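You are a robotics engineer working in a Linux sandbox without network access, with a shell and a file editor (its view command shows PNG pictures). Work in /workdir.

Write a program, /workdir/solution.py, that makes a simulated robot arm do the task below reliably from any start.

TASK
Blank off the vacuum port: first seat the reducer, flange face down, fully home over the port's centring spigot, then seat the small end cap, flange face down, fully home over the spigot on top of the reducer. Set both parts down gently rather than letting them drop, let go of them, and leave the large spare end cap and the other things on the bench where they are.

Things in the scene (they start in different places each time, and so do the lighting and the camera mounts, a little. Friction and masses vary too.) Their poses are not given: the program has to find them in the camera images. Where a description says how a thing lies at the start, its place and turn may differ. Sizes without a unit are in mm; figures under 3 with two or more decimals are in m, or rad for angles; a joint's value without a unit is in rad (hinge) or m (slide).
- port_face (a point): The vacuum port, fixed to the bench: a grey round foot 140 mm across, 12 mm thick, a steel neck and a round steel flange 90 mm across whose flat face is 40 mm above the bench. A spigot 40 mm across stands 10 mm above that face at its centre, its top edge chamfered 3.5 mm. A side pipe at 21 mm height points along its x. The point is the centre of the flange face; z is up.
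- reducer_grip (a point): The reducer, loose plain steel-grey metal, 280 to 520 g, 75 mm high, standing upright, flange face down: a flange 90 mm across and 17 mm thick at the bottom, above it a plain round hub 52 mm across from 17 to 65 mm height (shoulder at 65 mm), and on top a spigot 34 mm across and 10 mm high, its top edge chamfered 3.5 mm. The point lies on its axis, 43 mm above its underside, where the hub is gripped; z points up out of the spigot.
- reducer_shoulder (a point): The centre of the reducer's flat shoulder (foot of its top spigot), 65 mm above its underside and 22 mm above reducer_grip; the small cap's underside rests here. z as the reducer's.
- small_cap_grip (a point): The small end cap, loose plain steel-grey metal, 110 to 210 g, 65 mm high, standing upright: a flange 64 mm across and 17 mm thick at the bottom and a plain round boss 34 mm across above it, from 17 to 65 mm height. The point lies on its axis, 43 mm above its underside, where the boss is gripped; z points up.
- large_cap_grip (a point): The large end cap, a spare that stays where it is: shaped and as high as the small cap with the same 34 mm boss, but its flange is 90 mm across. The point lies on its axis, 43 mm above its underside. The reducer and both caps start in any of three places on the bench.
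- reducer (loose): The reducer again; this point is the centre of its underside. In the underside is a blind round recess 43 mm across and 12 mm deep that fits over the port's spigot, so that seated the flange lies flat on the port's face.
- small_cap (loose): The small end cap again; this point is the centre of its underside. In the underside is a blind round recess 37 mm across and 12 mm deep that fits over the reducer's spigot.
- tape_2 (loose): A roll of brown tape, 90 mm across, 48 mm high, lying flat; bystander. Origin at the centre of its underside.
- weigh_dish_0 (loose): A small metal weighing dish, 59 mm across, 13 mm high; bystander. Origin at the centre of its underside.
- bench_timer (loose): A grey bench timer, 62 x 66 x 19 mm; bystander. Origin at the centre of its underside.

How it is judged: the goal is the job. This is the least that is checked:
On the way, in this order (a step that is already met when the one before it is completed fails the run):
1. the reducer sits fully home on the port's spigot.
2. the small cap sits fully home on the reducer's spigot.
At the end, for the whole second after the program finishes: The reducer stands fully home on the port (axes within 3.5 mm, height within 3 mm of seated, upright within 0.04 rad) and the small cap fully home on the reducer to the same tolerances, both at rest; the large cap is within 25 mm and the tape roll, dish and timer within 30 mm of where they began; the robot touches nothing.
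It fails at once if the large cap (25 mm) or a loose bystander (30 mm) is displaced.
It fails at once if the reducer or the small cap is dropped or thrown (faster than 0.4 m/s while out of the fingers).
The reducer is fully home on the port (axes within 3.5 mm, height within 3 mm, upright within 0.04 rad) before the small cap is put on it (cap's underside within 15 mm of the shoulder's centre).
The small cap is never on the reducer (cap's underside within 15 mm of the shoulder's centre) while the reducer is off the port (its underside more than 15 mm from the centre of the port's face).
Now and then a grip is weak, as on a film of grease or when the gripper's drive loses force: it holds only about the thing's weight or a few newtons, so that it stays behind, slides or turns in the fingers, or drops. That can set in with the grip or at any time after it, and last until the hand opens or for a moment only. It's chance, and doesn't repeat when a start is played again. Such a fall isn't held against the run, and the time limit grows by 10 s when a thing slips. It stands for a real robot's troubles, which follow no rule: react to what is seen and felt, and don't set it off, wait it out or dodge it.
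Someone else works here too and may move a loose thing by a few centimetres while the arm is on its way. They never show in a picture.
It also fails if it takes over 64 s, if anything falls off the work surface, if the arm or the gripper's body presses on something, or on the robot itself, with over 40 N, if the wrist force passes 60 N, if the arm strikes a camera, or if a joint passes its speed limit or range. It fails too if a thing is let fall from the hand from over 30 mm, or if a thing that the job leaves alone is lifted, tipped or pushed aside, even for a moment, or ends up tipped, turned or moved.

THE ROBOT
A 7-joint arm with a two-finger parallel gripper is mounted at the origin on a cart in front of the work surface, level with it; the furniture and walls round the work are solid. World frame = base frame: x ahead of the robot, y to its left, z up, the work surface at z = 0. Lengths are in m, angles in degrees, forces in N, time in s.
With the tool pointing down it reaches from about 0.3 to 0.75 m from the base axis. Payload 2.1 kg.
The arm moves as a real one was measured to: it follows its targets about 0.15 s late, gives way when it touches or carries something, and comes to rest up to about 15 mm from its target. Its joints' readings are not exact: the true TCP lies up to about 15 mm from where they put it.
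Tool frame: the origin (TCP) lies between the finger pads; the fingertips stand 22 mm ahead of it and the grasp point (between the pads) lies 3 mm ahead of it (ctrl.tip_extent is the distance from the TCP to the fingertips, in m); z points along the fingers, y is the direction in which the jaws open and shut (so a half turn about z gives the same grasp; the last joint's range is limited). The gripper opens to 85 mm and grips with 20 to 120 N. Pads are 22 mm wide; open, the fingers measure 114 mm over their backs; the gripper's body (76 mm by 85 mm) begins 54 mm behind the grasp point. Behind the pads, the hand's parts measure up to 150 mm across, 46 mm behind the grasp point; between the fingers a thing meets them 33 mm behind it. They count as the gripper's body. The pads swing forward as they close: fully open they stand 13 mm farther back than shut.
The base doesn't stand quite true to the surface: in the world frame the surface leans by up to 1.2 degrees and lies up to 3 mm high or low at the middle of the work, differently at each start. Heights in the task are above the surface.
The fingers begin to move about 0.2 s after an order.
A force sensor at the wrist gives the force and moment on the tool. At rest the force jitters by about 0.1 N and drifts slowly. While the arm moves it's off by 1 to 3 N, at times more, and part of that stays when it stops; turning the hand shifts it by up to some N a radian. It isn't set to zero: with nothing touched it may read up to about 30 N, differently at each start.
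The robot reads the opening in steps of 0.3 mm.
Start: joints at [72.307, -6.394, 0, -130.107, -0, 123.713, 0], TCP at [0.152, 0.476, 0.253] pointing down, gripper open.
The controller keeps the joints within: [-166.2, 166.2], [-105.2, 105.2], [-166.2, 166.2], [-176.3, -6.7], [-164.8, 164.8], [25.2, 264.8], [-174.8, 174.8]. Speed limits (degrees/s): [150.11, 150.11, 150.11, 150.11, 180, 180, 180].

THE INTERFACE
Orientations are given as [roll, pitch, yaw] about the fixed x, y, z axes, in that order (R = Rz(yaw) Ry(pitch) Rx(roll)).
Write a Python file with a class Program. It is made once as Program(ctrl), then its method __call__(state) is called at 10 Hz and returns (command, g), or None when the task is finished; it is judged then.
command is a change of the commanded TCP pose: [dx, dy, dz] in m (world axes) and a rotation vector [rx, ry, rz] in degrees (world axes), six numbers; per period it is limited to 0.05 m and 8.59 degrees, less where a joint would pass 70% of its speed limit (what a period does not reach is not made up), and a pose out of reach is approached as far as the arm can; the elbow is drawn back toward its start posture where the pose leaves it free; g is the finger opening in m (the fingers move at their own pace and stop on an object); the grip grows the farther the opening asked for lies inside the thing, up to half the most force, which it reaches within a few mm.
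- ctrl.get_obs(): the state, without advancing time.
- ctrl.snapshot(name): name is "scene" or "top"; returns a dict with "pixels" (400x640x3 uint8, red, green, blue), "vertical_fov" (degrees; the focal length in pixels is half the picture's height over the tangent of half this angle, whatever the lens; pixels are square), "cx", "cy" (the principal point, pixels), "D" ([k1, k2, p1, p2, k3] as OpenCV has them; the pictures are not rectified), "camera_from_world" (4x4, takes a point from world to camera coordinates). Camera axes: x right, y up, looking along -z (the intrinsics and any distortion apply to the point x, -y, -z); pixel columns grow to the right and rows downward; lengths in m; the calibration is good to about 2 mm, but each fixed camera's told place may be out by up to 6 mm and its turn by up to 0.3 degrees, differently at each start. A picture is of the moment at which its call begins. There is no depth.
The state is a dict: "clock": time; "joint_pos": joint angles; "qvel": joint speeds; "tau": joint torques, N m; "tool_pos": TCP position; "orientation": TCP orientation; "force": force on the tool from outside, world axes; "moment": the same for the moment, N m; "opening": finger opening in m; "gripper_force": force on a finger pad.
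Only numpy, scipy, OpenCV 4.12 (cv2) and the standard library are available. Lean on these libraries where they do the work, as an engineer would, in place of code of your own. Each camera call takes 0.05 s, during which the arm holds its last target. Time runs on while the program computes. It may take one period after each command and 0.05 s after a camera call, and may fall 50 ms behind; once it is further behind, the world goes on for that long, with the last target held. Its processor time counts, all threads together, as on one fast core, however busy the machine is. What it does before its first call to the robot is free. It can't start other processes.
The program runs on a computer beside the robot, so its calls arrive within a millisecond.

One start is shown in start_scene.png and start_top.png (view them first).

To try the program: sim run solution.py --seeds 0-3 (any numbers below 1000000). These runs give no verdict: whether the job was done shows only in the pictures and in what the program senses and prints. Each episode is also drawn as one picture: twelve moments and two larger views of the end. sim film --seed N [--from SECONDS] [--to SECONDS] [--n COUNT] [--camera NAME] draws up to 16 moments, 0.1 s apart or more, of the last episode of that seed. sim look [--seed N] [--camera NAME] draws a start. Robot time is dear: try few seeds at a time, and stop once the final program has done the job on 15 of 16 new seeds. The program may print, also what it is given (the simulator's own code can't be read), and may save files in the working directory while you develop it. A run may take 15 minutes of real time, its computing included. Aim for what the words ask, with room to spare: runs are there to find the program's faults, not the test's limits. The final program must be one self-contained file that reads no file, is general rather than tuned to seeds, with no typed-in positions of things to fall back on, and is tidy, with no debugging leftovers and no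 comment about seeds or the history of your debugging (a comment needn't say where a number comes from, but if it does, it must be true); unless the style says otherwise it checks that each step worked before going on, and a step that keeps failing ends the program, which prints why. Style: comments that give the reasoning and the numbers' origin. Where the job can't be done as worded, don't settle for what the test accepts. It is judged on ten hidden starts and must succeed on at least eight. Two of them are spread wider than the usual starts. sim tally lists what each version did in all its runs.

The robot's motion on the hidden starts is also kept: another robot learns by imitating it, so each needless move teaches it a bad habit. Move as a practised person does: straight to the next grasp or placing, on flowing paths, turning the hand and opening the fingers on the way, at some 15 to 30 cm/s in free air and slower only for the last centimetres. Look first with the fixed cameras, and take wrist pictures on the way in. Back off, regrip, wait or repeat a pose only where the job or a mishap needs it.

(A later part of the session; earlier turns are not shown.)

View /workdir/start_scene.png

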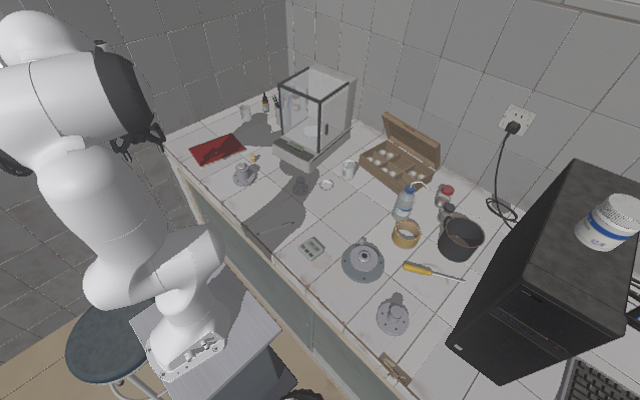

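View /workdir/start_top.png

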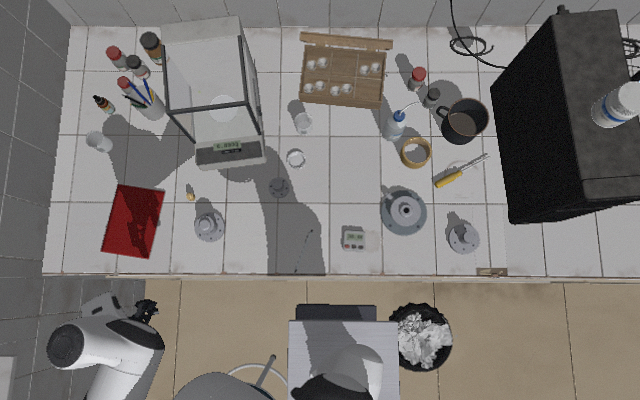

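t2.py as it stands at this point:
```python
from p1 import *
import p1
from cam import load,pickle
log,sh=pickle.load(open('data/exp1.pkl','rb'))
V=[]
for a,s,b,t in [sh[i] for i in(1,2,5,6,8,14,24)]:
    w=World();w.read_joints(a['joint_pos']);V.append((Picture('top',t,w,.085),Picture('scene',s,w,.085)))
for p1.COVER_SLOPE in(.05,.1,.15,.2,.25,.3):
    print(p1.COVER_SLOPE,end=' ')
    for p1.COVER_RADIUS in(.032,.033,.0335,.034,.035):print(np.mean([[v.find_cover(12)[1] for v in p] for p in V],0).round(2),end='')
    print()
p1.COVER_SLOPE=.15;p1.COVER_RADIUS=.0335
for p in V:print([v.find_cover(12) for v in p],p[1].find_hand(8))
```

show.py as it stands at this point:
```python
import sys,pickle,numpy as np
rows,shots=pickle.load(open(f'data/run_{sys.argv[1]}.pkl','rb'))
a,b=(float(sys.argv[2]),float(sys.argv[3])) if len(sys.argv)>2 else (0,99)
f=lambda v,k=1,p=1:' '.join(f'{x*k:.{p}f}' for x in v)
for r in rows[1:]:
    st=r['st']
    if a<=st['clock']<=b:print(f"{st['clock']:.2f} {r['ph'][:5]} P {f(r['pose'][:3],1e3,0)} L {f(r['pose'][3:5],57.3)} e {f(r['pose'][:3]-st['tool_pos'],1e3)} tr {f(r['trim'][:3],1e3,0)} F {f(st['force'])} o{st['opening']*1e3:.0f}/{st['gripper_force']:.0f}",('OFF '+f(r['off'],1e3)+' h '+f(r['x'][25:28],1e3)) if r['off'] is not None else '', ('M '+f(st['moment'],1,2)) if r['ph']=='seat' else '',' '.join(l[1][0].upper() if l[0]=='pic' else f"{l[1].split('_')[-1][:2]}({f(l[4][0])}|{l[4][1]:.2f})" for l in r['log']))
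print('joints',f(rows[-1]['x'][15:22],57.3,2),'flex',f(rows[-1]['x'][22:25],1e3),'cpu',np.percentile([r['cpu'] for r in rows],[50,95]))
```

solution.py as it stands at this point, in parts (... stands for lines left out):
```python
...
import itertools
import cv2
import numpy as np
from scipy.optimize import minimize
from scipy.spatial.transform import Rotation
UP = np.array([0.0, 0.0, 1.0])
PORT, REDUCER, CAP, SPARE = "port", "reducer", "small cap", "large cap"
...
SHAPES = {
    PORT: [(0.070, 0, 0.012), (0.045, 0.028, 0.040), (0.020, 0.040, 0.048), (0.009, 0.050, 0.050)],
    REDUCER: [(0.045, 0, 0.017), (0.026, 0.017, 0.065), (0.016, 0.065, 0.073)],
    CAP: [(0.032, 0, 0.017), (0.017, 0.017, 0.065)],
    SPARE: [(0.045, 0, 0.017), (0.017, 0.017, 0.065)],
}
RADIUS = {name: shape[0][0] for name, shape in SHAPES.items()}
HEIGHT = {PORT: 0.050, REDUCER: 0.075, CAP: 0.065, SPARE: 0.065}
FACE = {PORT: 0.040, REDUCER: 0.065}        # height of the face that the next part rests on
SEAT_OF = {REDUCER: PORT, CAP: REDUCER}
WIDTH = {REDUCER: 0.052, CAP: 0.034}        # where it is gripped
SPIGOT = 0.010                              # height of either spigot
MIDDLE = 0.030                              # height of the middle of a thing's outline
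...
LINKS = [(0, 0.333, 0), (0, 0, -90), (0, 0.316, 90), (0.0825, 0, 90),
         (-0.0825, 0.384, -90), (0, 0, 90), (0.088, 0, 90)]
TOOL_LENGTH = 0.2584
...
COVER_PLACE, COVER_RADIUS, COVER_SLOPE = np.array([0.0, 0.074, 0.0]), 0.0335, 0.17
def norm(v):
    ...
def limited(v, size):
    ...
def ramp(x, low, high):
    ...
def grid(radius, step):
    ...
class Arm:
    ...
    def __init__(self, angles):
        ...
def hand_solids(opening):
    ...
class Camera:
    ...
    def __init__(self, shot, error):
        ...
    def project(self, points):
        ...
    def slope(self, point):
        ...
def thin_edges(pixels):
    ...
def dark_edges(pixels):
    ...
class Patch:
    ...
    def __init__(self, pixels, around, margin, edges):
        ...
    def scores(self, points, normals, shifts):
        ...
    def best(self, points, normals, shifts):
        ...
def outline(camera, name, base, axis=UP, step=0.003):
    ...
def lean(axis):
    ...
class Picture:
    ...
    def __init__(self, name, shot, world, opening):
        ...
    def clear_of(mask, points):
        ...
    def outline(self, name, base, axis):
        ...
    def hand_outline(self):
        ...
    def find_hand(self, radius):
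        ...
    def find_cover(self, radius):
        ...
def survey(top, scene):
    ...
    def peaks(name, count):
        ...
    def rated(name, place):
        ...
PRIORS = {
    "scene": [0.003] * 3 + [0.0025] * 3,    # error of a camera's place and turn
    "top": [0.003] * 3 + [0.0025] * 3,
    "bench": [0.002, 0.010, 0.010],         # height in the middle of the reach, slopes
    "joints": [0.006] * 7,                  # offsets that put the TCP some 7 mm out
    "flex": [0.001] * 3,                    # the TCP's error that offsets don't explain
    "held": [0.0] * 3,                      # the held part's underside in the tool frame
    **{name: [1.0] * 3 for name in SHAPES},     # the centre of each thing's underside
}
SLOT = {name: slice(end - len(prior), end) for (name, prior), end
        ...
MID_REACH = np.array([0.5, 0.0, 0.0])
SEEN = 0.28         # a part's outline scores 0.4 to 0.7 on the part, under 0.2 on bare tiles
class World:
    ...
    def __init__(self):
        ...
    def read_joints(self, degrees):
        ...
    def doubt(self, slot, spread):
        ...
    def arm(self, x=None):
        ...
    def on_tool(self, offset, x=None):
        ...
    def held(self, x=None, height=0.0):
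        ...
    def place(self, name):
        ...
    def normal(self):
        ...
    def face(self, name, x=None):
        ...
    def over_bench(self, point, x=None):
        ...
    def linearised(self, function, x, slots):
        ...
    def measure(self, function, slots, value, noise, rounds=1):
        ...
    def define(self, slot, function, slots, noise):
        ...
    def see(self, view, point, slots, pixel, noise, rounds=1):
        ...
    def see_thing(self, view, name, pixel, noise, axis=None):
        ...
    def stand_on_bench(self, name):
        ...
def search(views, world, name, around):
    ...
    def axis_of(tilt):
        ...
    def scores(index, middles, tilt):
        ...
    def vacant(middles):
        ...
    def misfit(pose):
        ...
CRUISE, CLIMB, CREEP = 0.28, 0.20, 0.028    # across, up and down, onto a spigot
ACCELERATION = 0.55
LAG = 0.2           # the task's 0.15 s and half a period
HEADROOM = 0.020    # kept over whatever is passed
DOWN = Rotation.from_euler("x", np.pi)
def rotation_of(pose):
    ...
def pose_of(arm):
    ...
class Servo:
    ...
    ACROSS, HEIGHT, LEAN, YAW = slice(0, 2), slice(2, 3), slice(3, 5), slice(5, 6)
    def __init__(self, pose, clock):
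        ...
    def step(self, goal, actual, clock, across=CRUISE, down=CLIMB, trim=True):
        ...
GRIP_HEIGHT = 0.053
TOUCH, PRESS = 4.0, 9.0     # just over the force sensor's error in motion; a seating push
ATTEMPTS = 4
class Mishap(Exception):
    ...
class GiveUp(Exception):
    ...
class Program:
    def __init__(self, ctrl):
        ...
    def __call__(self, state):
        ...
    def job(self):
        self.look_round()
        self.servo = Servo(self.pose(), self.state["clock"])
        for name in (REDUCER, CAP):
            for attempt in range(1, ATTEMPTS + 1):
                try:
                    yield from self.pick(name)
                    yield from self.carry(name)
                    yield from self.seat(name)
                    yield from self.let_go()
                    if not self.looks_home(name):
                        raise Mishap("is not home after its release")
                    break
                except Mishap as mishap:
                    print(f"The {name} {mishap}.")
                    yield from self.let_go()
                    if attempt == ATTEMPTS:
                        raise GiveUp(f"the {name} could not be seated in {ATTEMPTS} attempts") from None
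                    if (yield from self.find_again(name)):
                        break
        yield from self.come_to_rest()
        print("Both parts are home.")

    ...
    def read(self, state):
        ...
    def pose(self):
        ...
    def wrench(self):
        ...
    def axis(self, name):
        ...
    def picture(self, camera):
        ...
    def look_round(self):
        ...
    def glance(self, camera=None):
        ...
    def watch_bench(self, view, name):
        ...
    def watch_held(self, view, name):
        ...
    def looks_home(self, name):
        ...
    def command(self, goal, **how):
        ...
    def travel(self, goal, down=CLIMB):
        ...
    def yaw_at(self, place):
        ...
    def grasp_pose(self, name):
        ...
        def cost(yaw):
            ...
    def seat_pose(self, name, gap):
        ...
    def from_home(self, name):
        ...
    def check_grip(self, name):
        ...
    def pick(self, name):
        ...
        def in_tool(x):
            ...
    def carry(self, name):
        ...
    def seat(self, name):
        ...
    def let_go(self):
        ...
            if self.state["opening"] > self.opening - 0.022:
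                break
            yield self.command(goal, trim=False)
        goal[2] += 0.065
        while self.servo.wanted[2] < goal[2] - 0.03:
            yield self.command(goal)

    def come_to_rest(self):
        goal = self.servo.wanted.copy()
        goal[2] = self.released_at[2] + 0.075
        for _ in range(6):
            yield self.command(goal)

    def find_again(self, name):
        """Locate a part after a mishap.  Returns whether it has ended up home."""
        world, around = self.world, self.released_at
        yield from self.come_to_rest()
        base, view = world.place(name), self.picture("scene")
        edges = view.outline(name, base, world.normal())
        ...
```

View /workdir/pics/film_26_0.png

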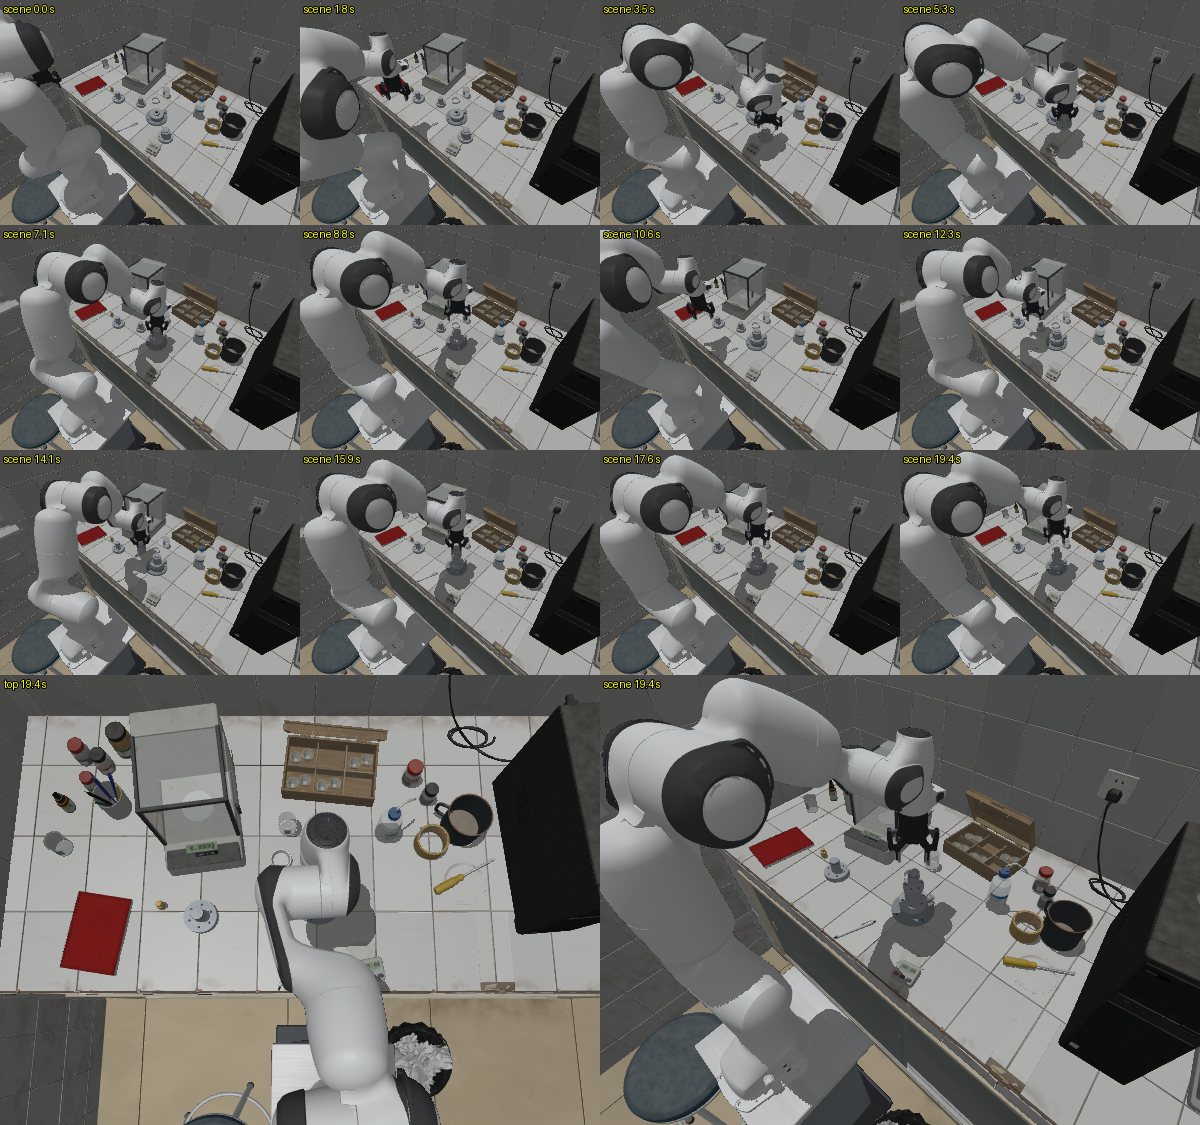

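```bash
cd /workdir; cat > ident.py <<'E'
from solution import *
import pickle,sys
from scipy.optimize import least_squares
np.set_printoptions(precision=3,suppress=True,linewidth=170)
def jac(q):
    fr=np.eye(3);Z=[];a=Arm(q)
    for (_,_,al),t in zip(LINKS,q):fr=fr@Rotation.from_euler('XZ',[np.radians(al),t]).as_matrix();Z.append(fr[:,2])
    Z=np.array(Z);return np.vstack([np.cross(Z,a.tcp-a.origins).T,Z.T]),np.vstack([np.cross(Z,a.origins[6]+.107*fr[:,2]-a.origins).T,Z.T])
log,_=pickle.load(open('data/exp1.pkl','rb'))
D=[]
ori=lambda st:Rotation.from_euler('xyz',st['orientation'],degrees=True)
for (s0,p,y,_),(st,*_),(s2,*_) in zip(log,log[1:],log[2:]): D.append((s0,st,s2,p,Rotation.from_euler('z',y,degrees=True)*DOWN))
rows,_=pickle.load(open('data/run_0.pkl','rb'))
p=np.array([.152,.476,.253]);R=Rotation.from_euler('z',72.307,degrees=True)*DOWN
for a,b,c in zip(rows,rows[1:],rows[2:]):
    p=p+a['cmd'][0][:3];R=Rotation.from_rotvec(a['cmd'][0][3:],degrees=True)*R
    if b['ph'] in('pick','find_again','come_to_rest'):D.append((a['st'],b['st'],c['st'],p,R))
E=np.array([np.r_[p-st['tool_pos'],(R*ori(st).inv()).as_rotvec()] for _,st,_,p,R in D])
Q=np.radians([d[1]['joint_pos'] for d in D]);V=np.radians([d[1]['qvel'] for d in D]);A=np.radians([(d[2]['qvel']-d[0]['qvel'])/(d[2]['clock']-d[0]['clock']) for d in D])
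JJ=[jac(q) for q in Q];J=np.array([j[0] for j in JJ]);JF=np.array([j[1] for j in JJ])
ok=(abs(V[:,[1,3,5]])>.008).all(1);print(ok.sum())
W=np.array([1,1,1,.3,.3,.1])*1e3
for kx,kr in[(0,0),(100,3),(200,8),(400,15),(750,15),(750,0)]:
    K=np.diag([40,30,50,25,35,25,10.])+JF.transpose(0,2,1)@np.diag([kx]*3+[kr]*3)@JF;C=J@np.linalg.inv(K)
    X=np.concatenate([C*np.tanh(V/.006)[:,None],(J@V[...,None]),(J@A[...,None]),C*V[:,None],np.tile(np.eye(6)[:,2:3],(len(Q),1,1))],2)
    for cols in(list(range(9))+[16],range(17)):
        Xw=(X[ok][...,cols]*W[:,None]).reshape(-1,len(cols));y=(E[ok]*W).ravel();c=np.linalg.lstsq(Xw,y,rcond=None)[0]
        print(kx,kr,c,(y-Xw@c).reshape(-1,6).std(0))
dq=np.array([np.linalg.pinv(j)@e for j,e in zip(J,E)])
I=np.full((800,1600,3),255,'u1')
for k in range(7):
    ox,oy=200+400*(k%4),200+400*(k//4);cv2.line(I,(ox-190,oy),(ox+190,oy),(200,)*3);cv2.line(I,(ox,oy-190),(ox,oy+190),(200,)*3)
    for v,e in zip(V[:,k],dq[:,k]):
        if abs(v)<.45:cv2.circle(I,(int(ox+v*400),int(oy-np.clip((e-.15*v)*6000,-195,195))),2,(200,0,0),-1)
cv2.imwrite('a.png',I)
E
python3 ident.py; cat > crop.py <<'E'
import sys,pickle
from solution import *
rows,shots=pickle.load(open(f'data/run_{sys.argv[1]}.pkl','rb'));a,b=float(sys.argv[2]),float(sys.argv[3])
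S=[s for s in shots if s[1]=='scene' and a<=s[0]['clock']<=b];S=[S[int(i)] for i in np.linspace(0,len(S)-1,15)];T=[]
for st,c,sh,x,h in S:
    cam=Camera(sh,x[:6]);I=cv2.resize(cv2.getRectSubPix(sh['pixels'],(71,71),tuple(cam.project(st['tool_pos']-.03*UP).round()))[...,::-1],None,fx=5,fy=5,interpolation=2)
    cv2.putText(I,'%.2f'%st['clock'],(5,20),0,.6,(0,255,255));T.append(I)
cv2.imwrite('b.png',np.vstack([np.hstack(T[i:i+5]) for i in(0,5,10)]))
E
python3 crop.py 0 5 9.2
```

View /workdir/a.png

View /workdir/b.png

```text
90
0 0 [-0.302  0.106 -0.375  0.068  0.485  0.429  0.134  0.192  0.016  0.002] [4.419 3.461 4.274 2.815 2.827 1.37 ]
0 0 [-0.017  0.126 -0.224  0.115  0.611  0.342  0.11   0.185  0.016 -1.932  0.346  1.063 -0.066 -0.431  1.162  0.157  0.002] [3.874 2.769 4.029 2.995 2.97  1.436]
100 3 [-0.263  0.616 -0.34   0.344  0.696  0.683  0.308  0.163  0.017  0.002] [3.899 3.565 3.961 2.721 2.396 1.411]
100 3 [ 0.192  0.468 -0.029  0.248  0.583  0.528  0.126  0.06   0.016  5.921  5.232 10.771  4.395  5.06   2.93   1.787  0.002] [3.033 2.516 2.861 2.678 2.294 1.619]
200 8 [-0.165  0.953 -0.29   0.492  0.802  0.836  0.461  0.153  0.017  0.003] [3.641 3.663 3.771 2.639 2.165 1.466]
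200 8 [ 0.28   0.661 -0.074  0.308  0.634  0.701  0.176  0.087  0.017  5.726  4.732 11.025  4.084  3.953  1.927  1.724  0.003] [2.891 2.584 2.848 2.702 2.046 1.782]
400 15 [ 0.077  1.402 -0.294  0.709  0.873  0.991  0.624  0.147  0.017  0.003] [3.521 3.681 3.554 2.551 1.91  1.535]
400 15 [ 0.561  0.934 -0.092  0.414  0.671  0.869  0.283  0.104  0.017  6.524  5.06  11.751  4.467  3.305  1.336  1.584  0.003] [2.833 2.785 2.857 2.674 1.779 1.853]
750 15 [ 0.575  1.972 -0.456  1.127  0.846  0.974  0.627  0.147  0.017  0.003] [3.531 3.568 3.406 2.459 1.573 1.525]
750 15 [ 1.255  1.284 -0.03   0.715  0.641  0.837  0.367  0.121  0.017  5.896  5.676  9.564  4.809  3.149  1.245  1.075  0.003] [2.924 3.085 2.951 2.436 1.619 1.68 ]
750 0 [ 0.676  1.703 -0.492  1.225  0.681  0.674  0.265  0.15   0.017  0.002] [3.748 3.475 3.44  2.573 1.664 1.594]
750 0 [ 1.086  1.203 -0.388  0.832  0.51   0.534  0.135  0.129  0.016  5.315  4.645  9.595  4.09   3.12   1.364  0.691  0.003] [3.18  3.033 3.076 2.424 1.967 1.426]
```

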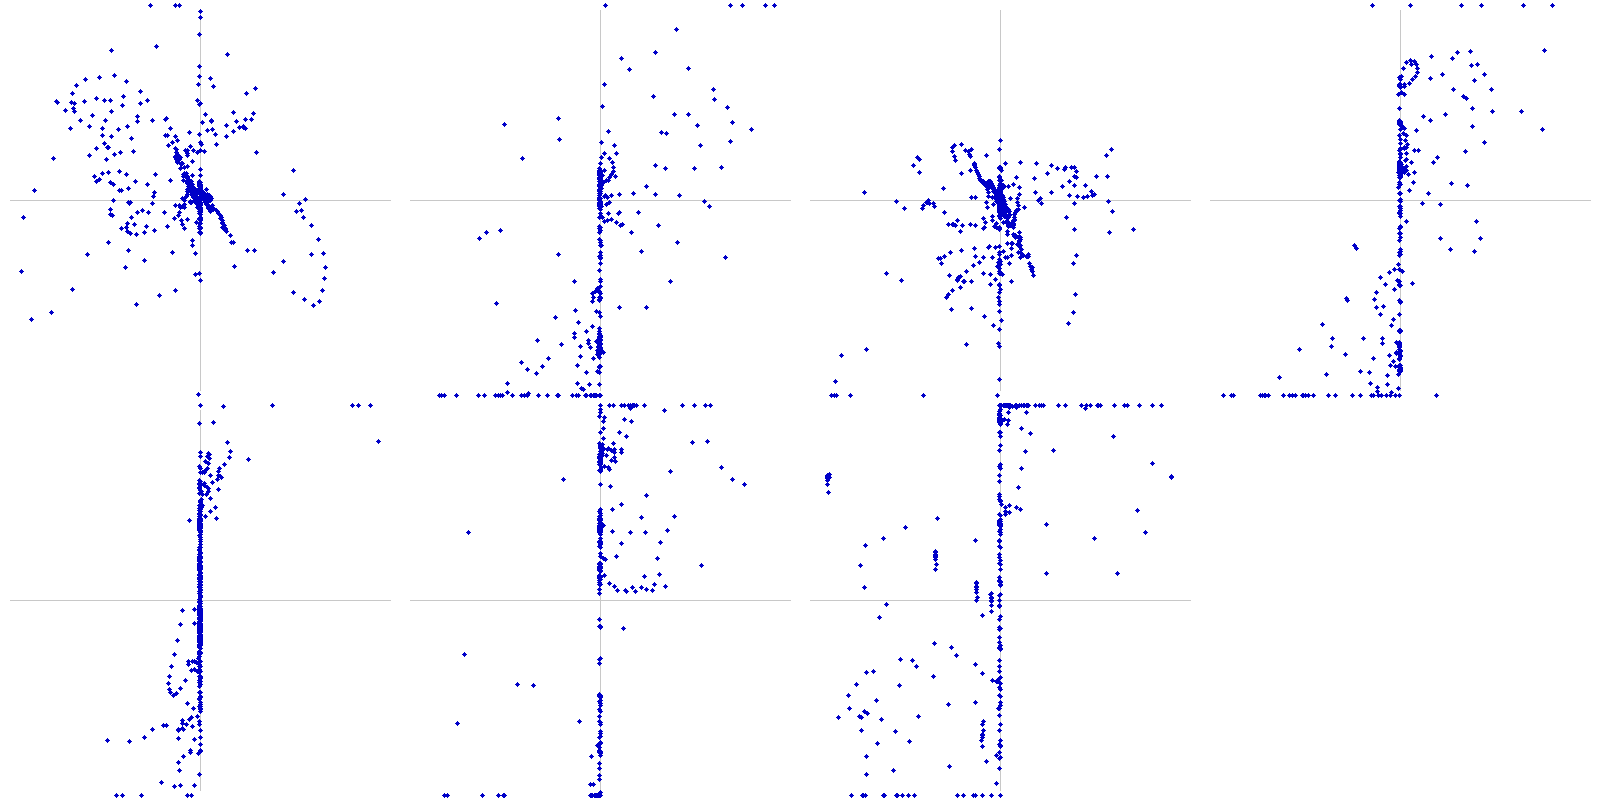

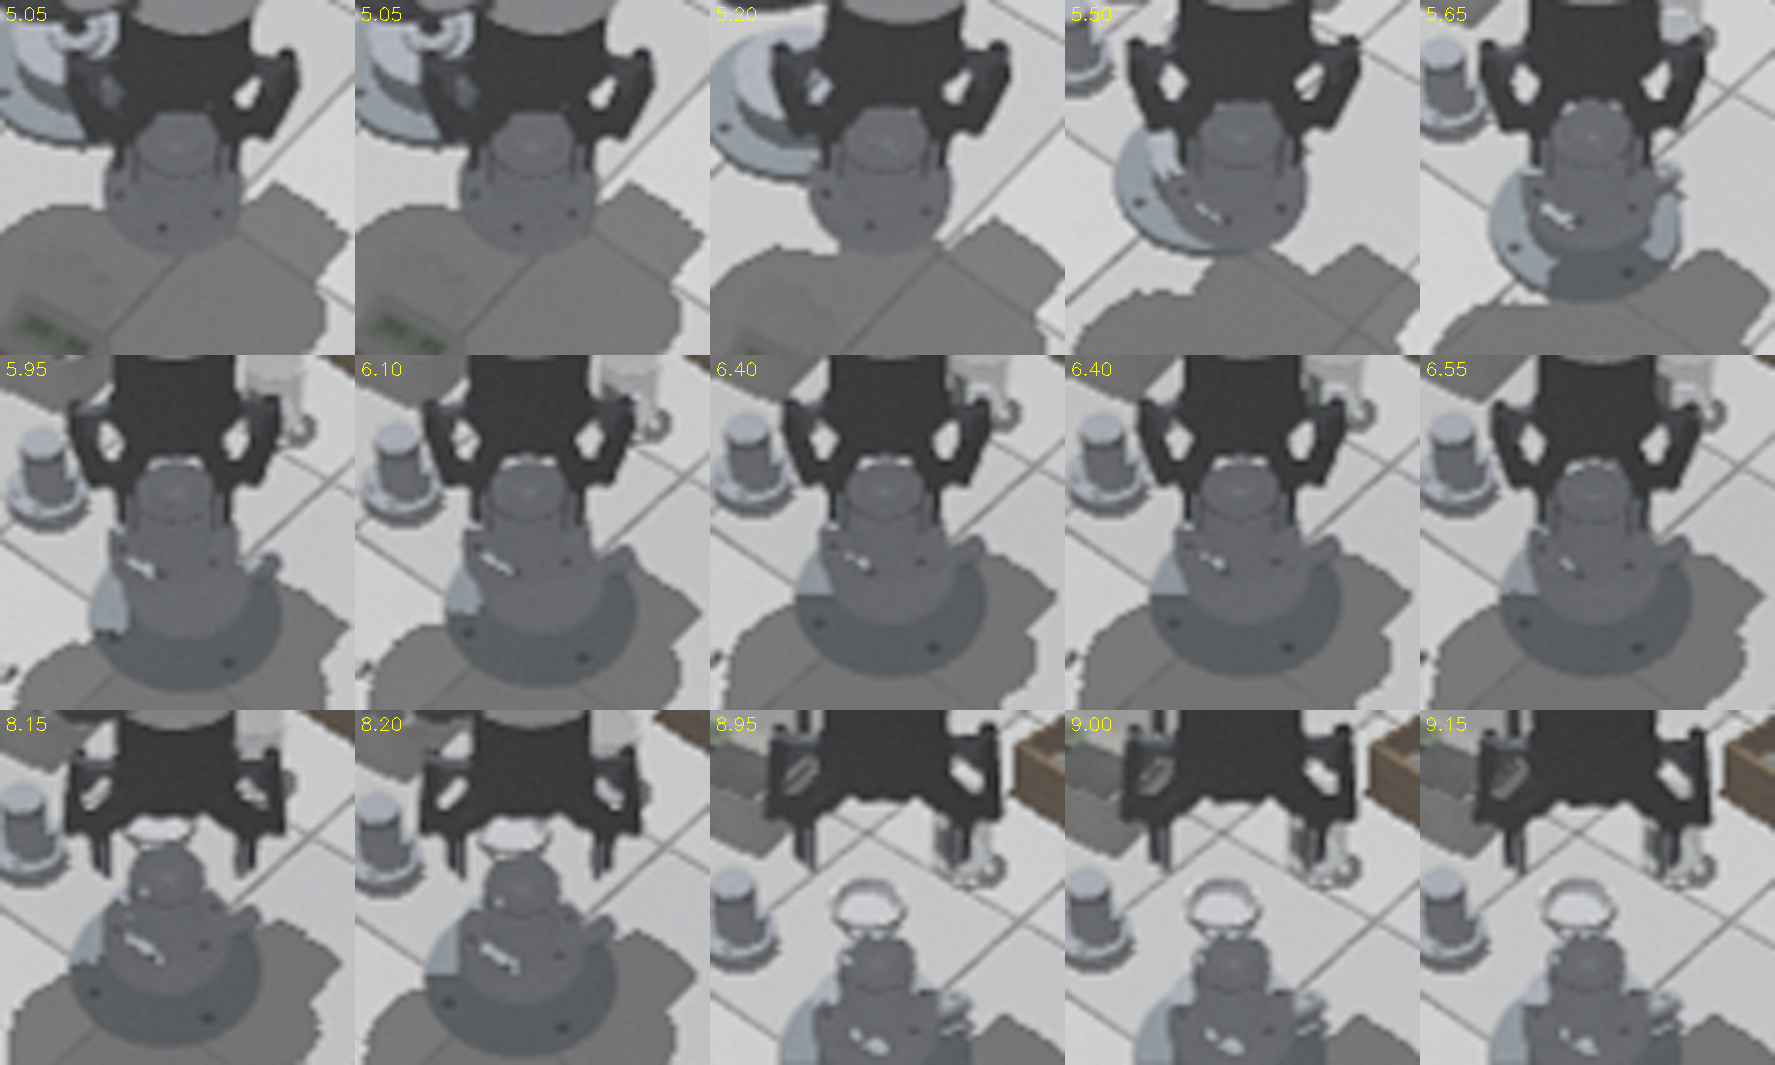

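```bash
cd /workdir; cat > ident2.py <<'E'
exec(open('ident.py').read().split("log,_=")[0])
ori=lambda st:Rotation.from_euler('xyz',st['orientation'],degrees=True)
runs=[]
log,_=pickle.load(open('data/exp1.pkl','rb'))
runs.append([(st,p,Rotation.from_euler('z',y,degrees=True)*DOWN,1,0) for st,p,y,_ in log])
for sd in sys.argv[1:]:
    rows,_=pickle.load(open(f'data/run_{sd}.pkl','rb'));p=np.array([.152,.476,.253]);R=Rotation.from_euler('z',72.307,degrees=True)*DOWN;r=[]
    for a in rows[:-1]:
        p=p+a['cmd'][0][:3];R=Rotation.from_rotvec(a['cmd'][0][3:],degrees=True)*R
        r.append((a['st'],p,R,(a['ph'] in('pick','find_again','come_to_rest') and a['st']['gripper_force']==0) or (a['ph']=='carry' and a['pose'][2]>.065),(a['ph']=='carry')*(4 if a['st']['opening']>.04 else 1.6)))
    runs.append(r)
P=[]
for r in runs:
    t=np.array([a[0]['clock'] for a in r]);Q=np.radians([a[0]['joint_pos'] for a in r]);V=np.radians([a[0]['qvel'] for a in r])
    def six(p,R):
        m=R.as_matrix();l=lean(-m[:,2]);return np.r_[p,l[:2],np.arctan2(m[1,0],m[0,0])]
    U=np.array([six(a[1],a[2]) for a in r]);X=np.array([six(a[0]['tool_pos'],ori(a[0])) for a in r])
    JJ=[jac(q) for q in Q];P.append((t,U,X,V,np.array([j[0] for j in JJ]),np.array([j[1] for j in JJ]),np.array([a[3] for a in r],bool)&(abs(V[:,[1,3,5]])>.004).all(1),np.array([a[4] for a in r])))
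W=np.array([1,1,1,.3,.3,.1])*1e3
def res(x,at=1):
    out=[]
    for t,U,X,V,J,JF,ok,w in P:
        m=U[0].copy();v=0*m;M=[m.copy()]
        for i in range(1,len(t)):
            for k in range(int(round(min(t[i]-t[i-1],.8)/.01)),0,-1):
                f=np.clip((.1-(k-.5)*.01)/x[2],0,1);u=U[max(i-2,0)]*(1-f)+U[i-1]*f
                v+=.01*(u-m-x[0]*v)/x[1];m+=.01*v
            M.append(m.copy())
        G=JF if at else J
        C=J@np.linalg.inv(np.diag([40,30,50,25,35,25,10.])+G.transpose(0,2,1)@np.diag([x[3]*1e3]*3+[x[4]*10]*3)@G)
        e=np.array(M)-X-(C@(x[5:12]*np.tanh(V/.006)+x[13]*J[:,2]*w[:,None])[...,None])[...,0];e[:,2]-=x[12]/1e3
        out.append(e[ok]*W)
    return np.vstack(out).ravel()
for at in(1,0):
    r=least_squares(res,np.r_[.15,.015,.05,.75,1.5,.5,1.9,.3,1.1,.8,1,.6,2,1],args=(at,),loss='soft_l1',f_scale=2,max_nfev=12);print(r.x,r.fun.reshape(-1,6).std(0),len(r.fun)//6)
E
python3 ident2.py 0
```

```text
[0.104 0.01  0.323 0.847 1.531 0.372 2.071 0.281 1.337 0.807 0.973 0.605 2.329 0.863] [1.987 1.501 1.884 2.012 1.374 1.675] 109
[0.098 0.01  0.402 0.53  1.418 0.329 1.454 0.212 0.871 0.852 1.22  0.524 2.528 0.69 ] [3.138 2.15  2.007 2.124 1.547 1.843] 109
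/workdir/ident2.py:27: RuntimeWarning: overflow encountered in add
  v+=.01*(u-m-x[0]*v)/x[1];m+=.01*v
scipy/optimize/_lsq/least_squares.py:235: RuntimeWarning: overflow encountered in square
  z = (f / f_scale) ** 2
/workdir/ident2.py:32: RuntimeWarning: overflow encountered in multiply
  out.append(e[ok]*W)
```

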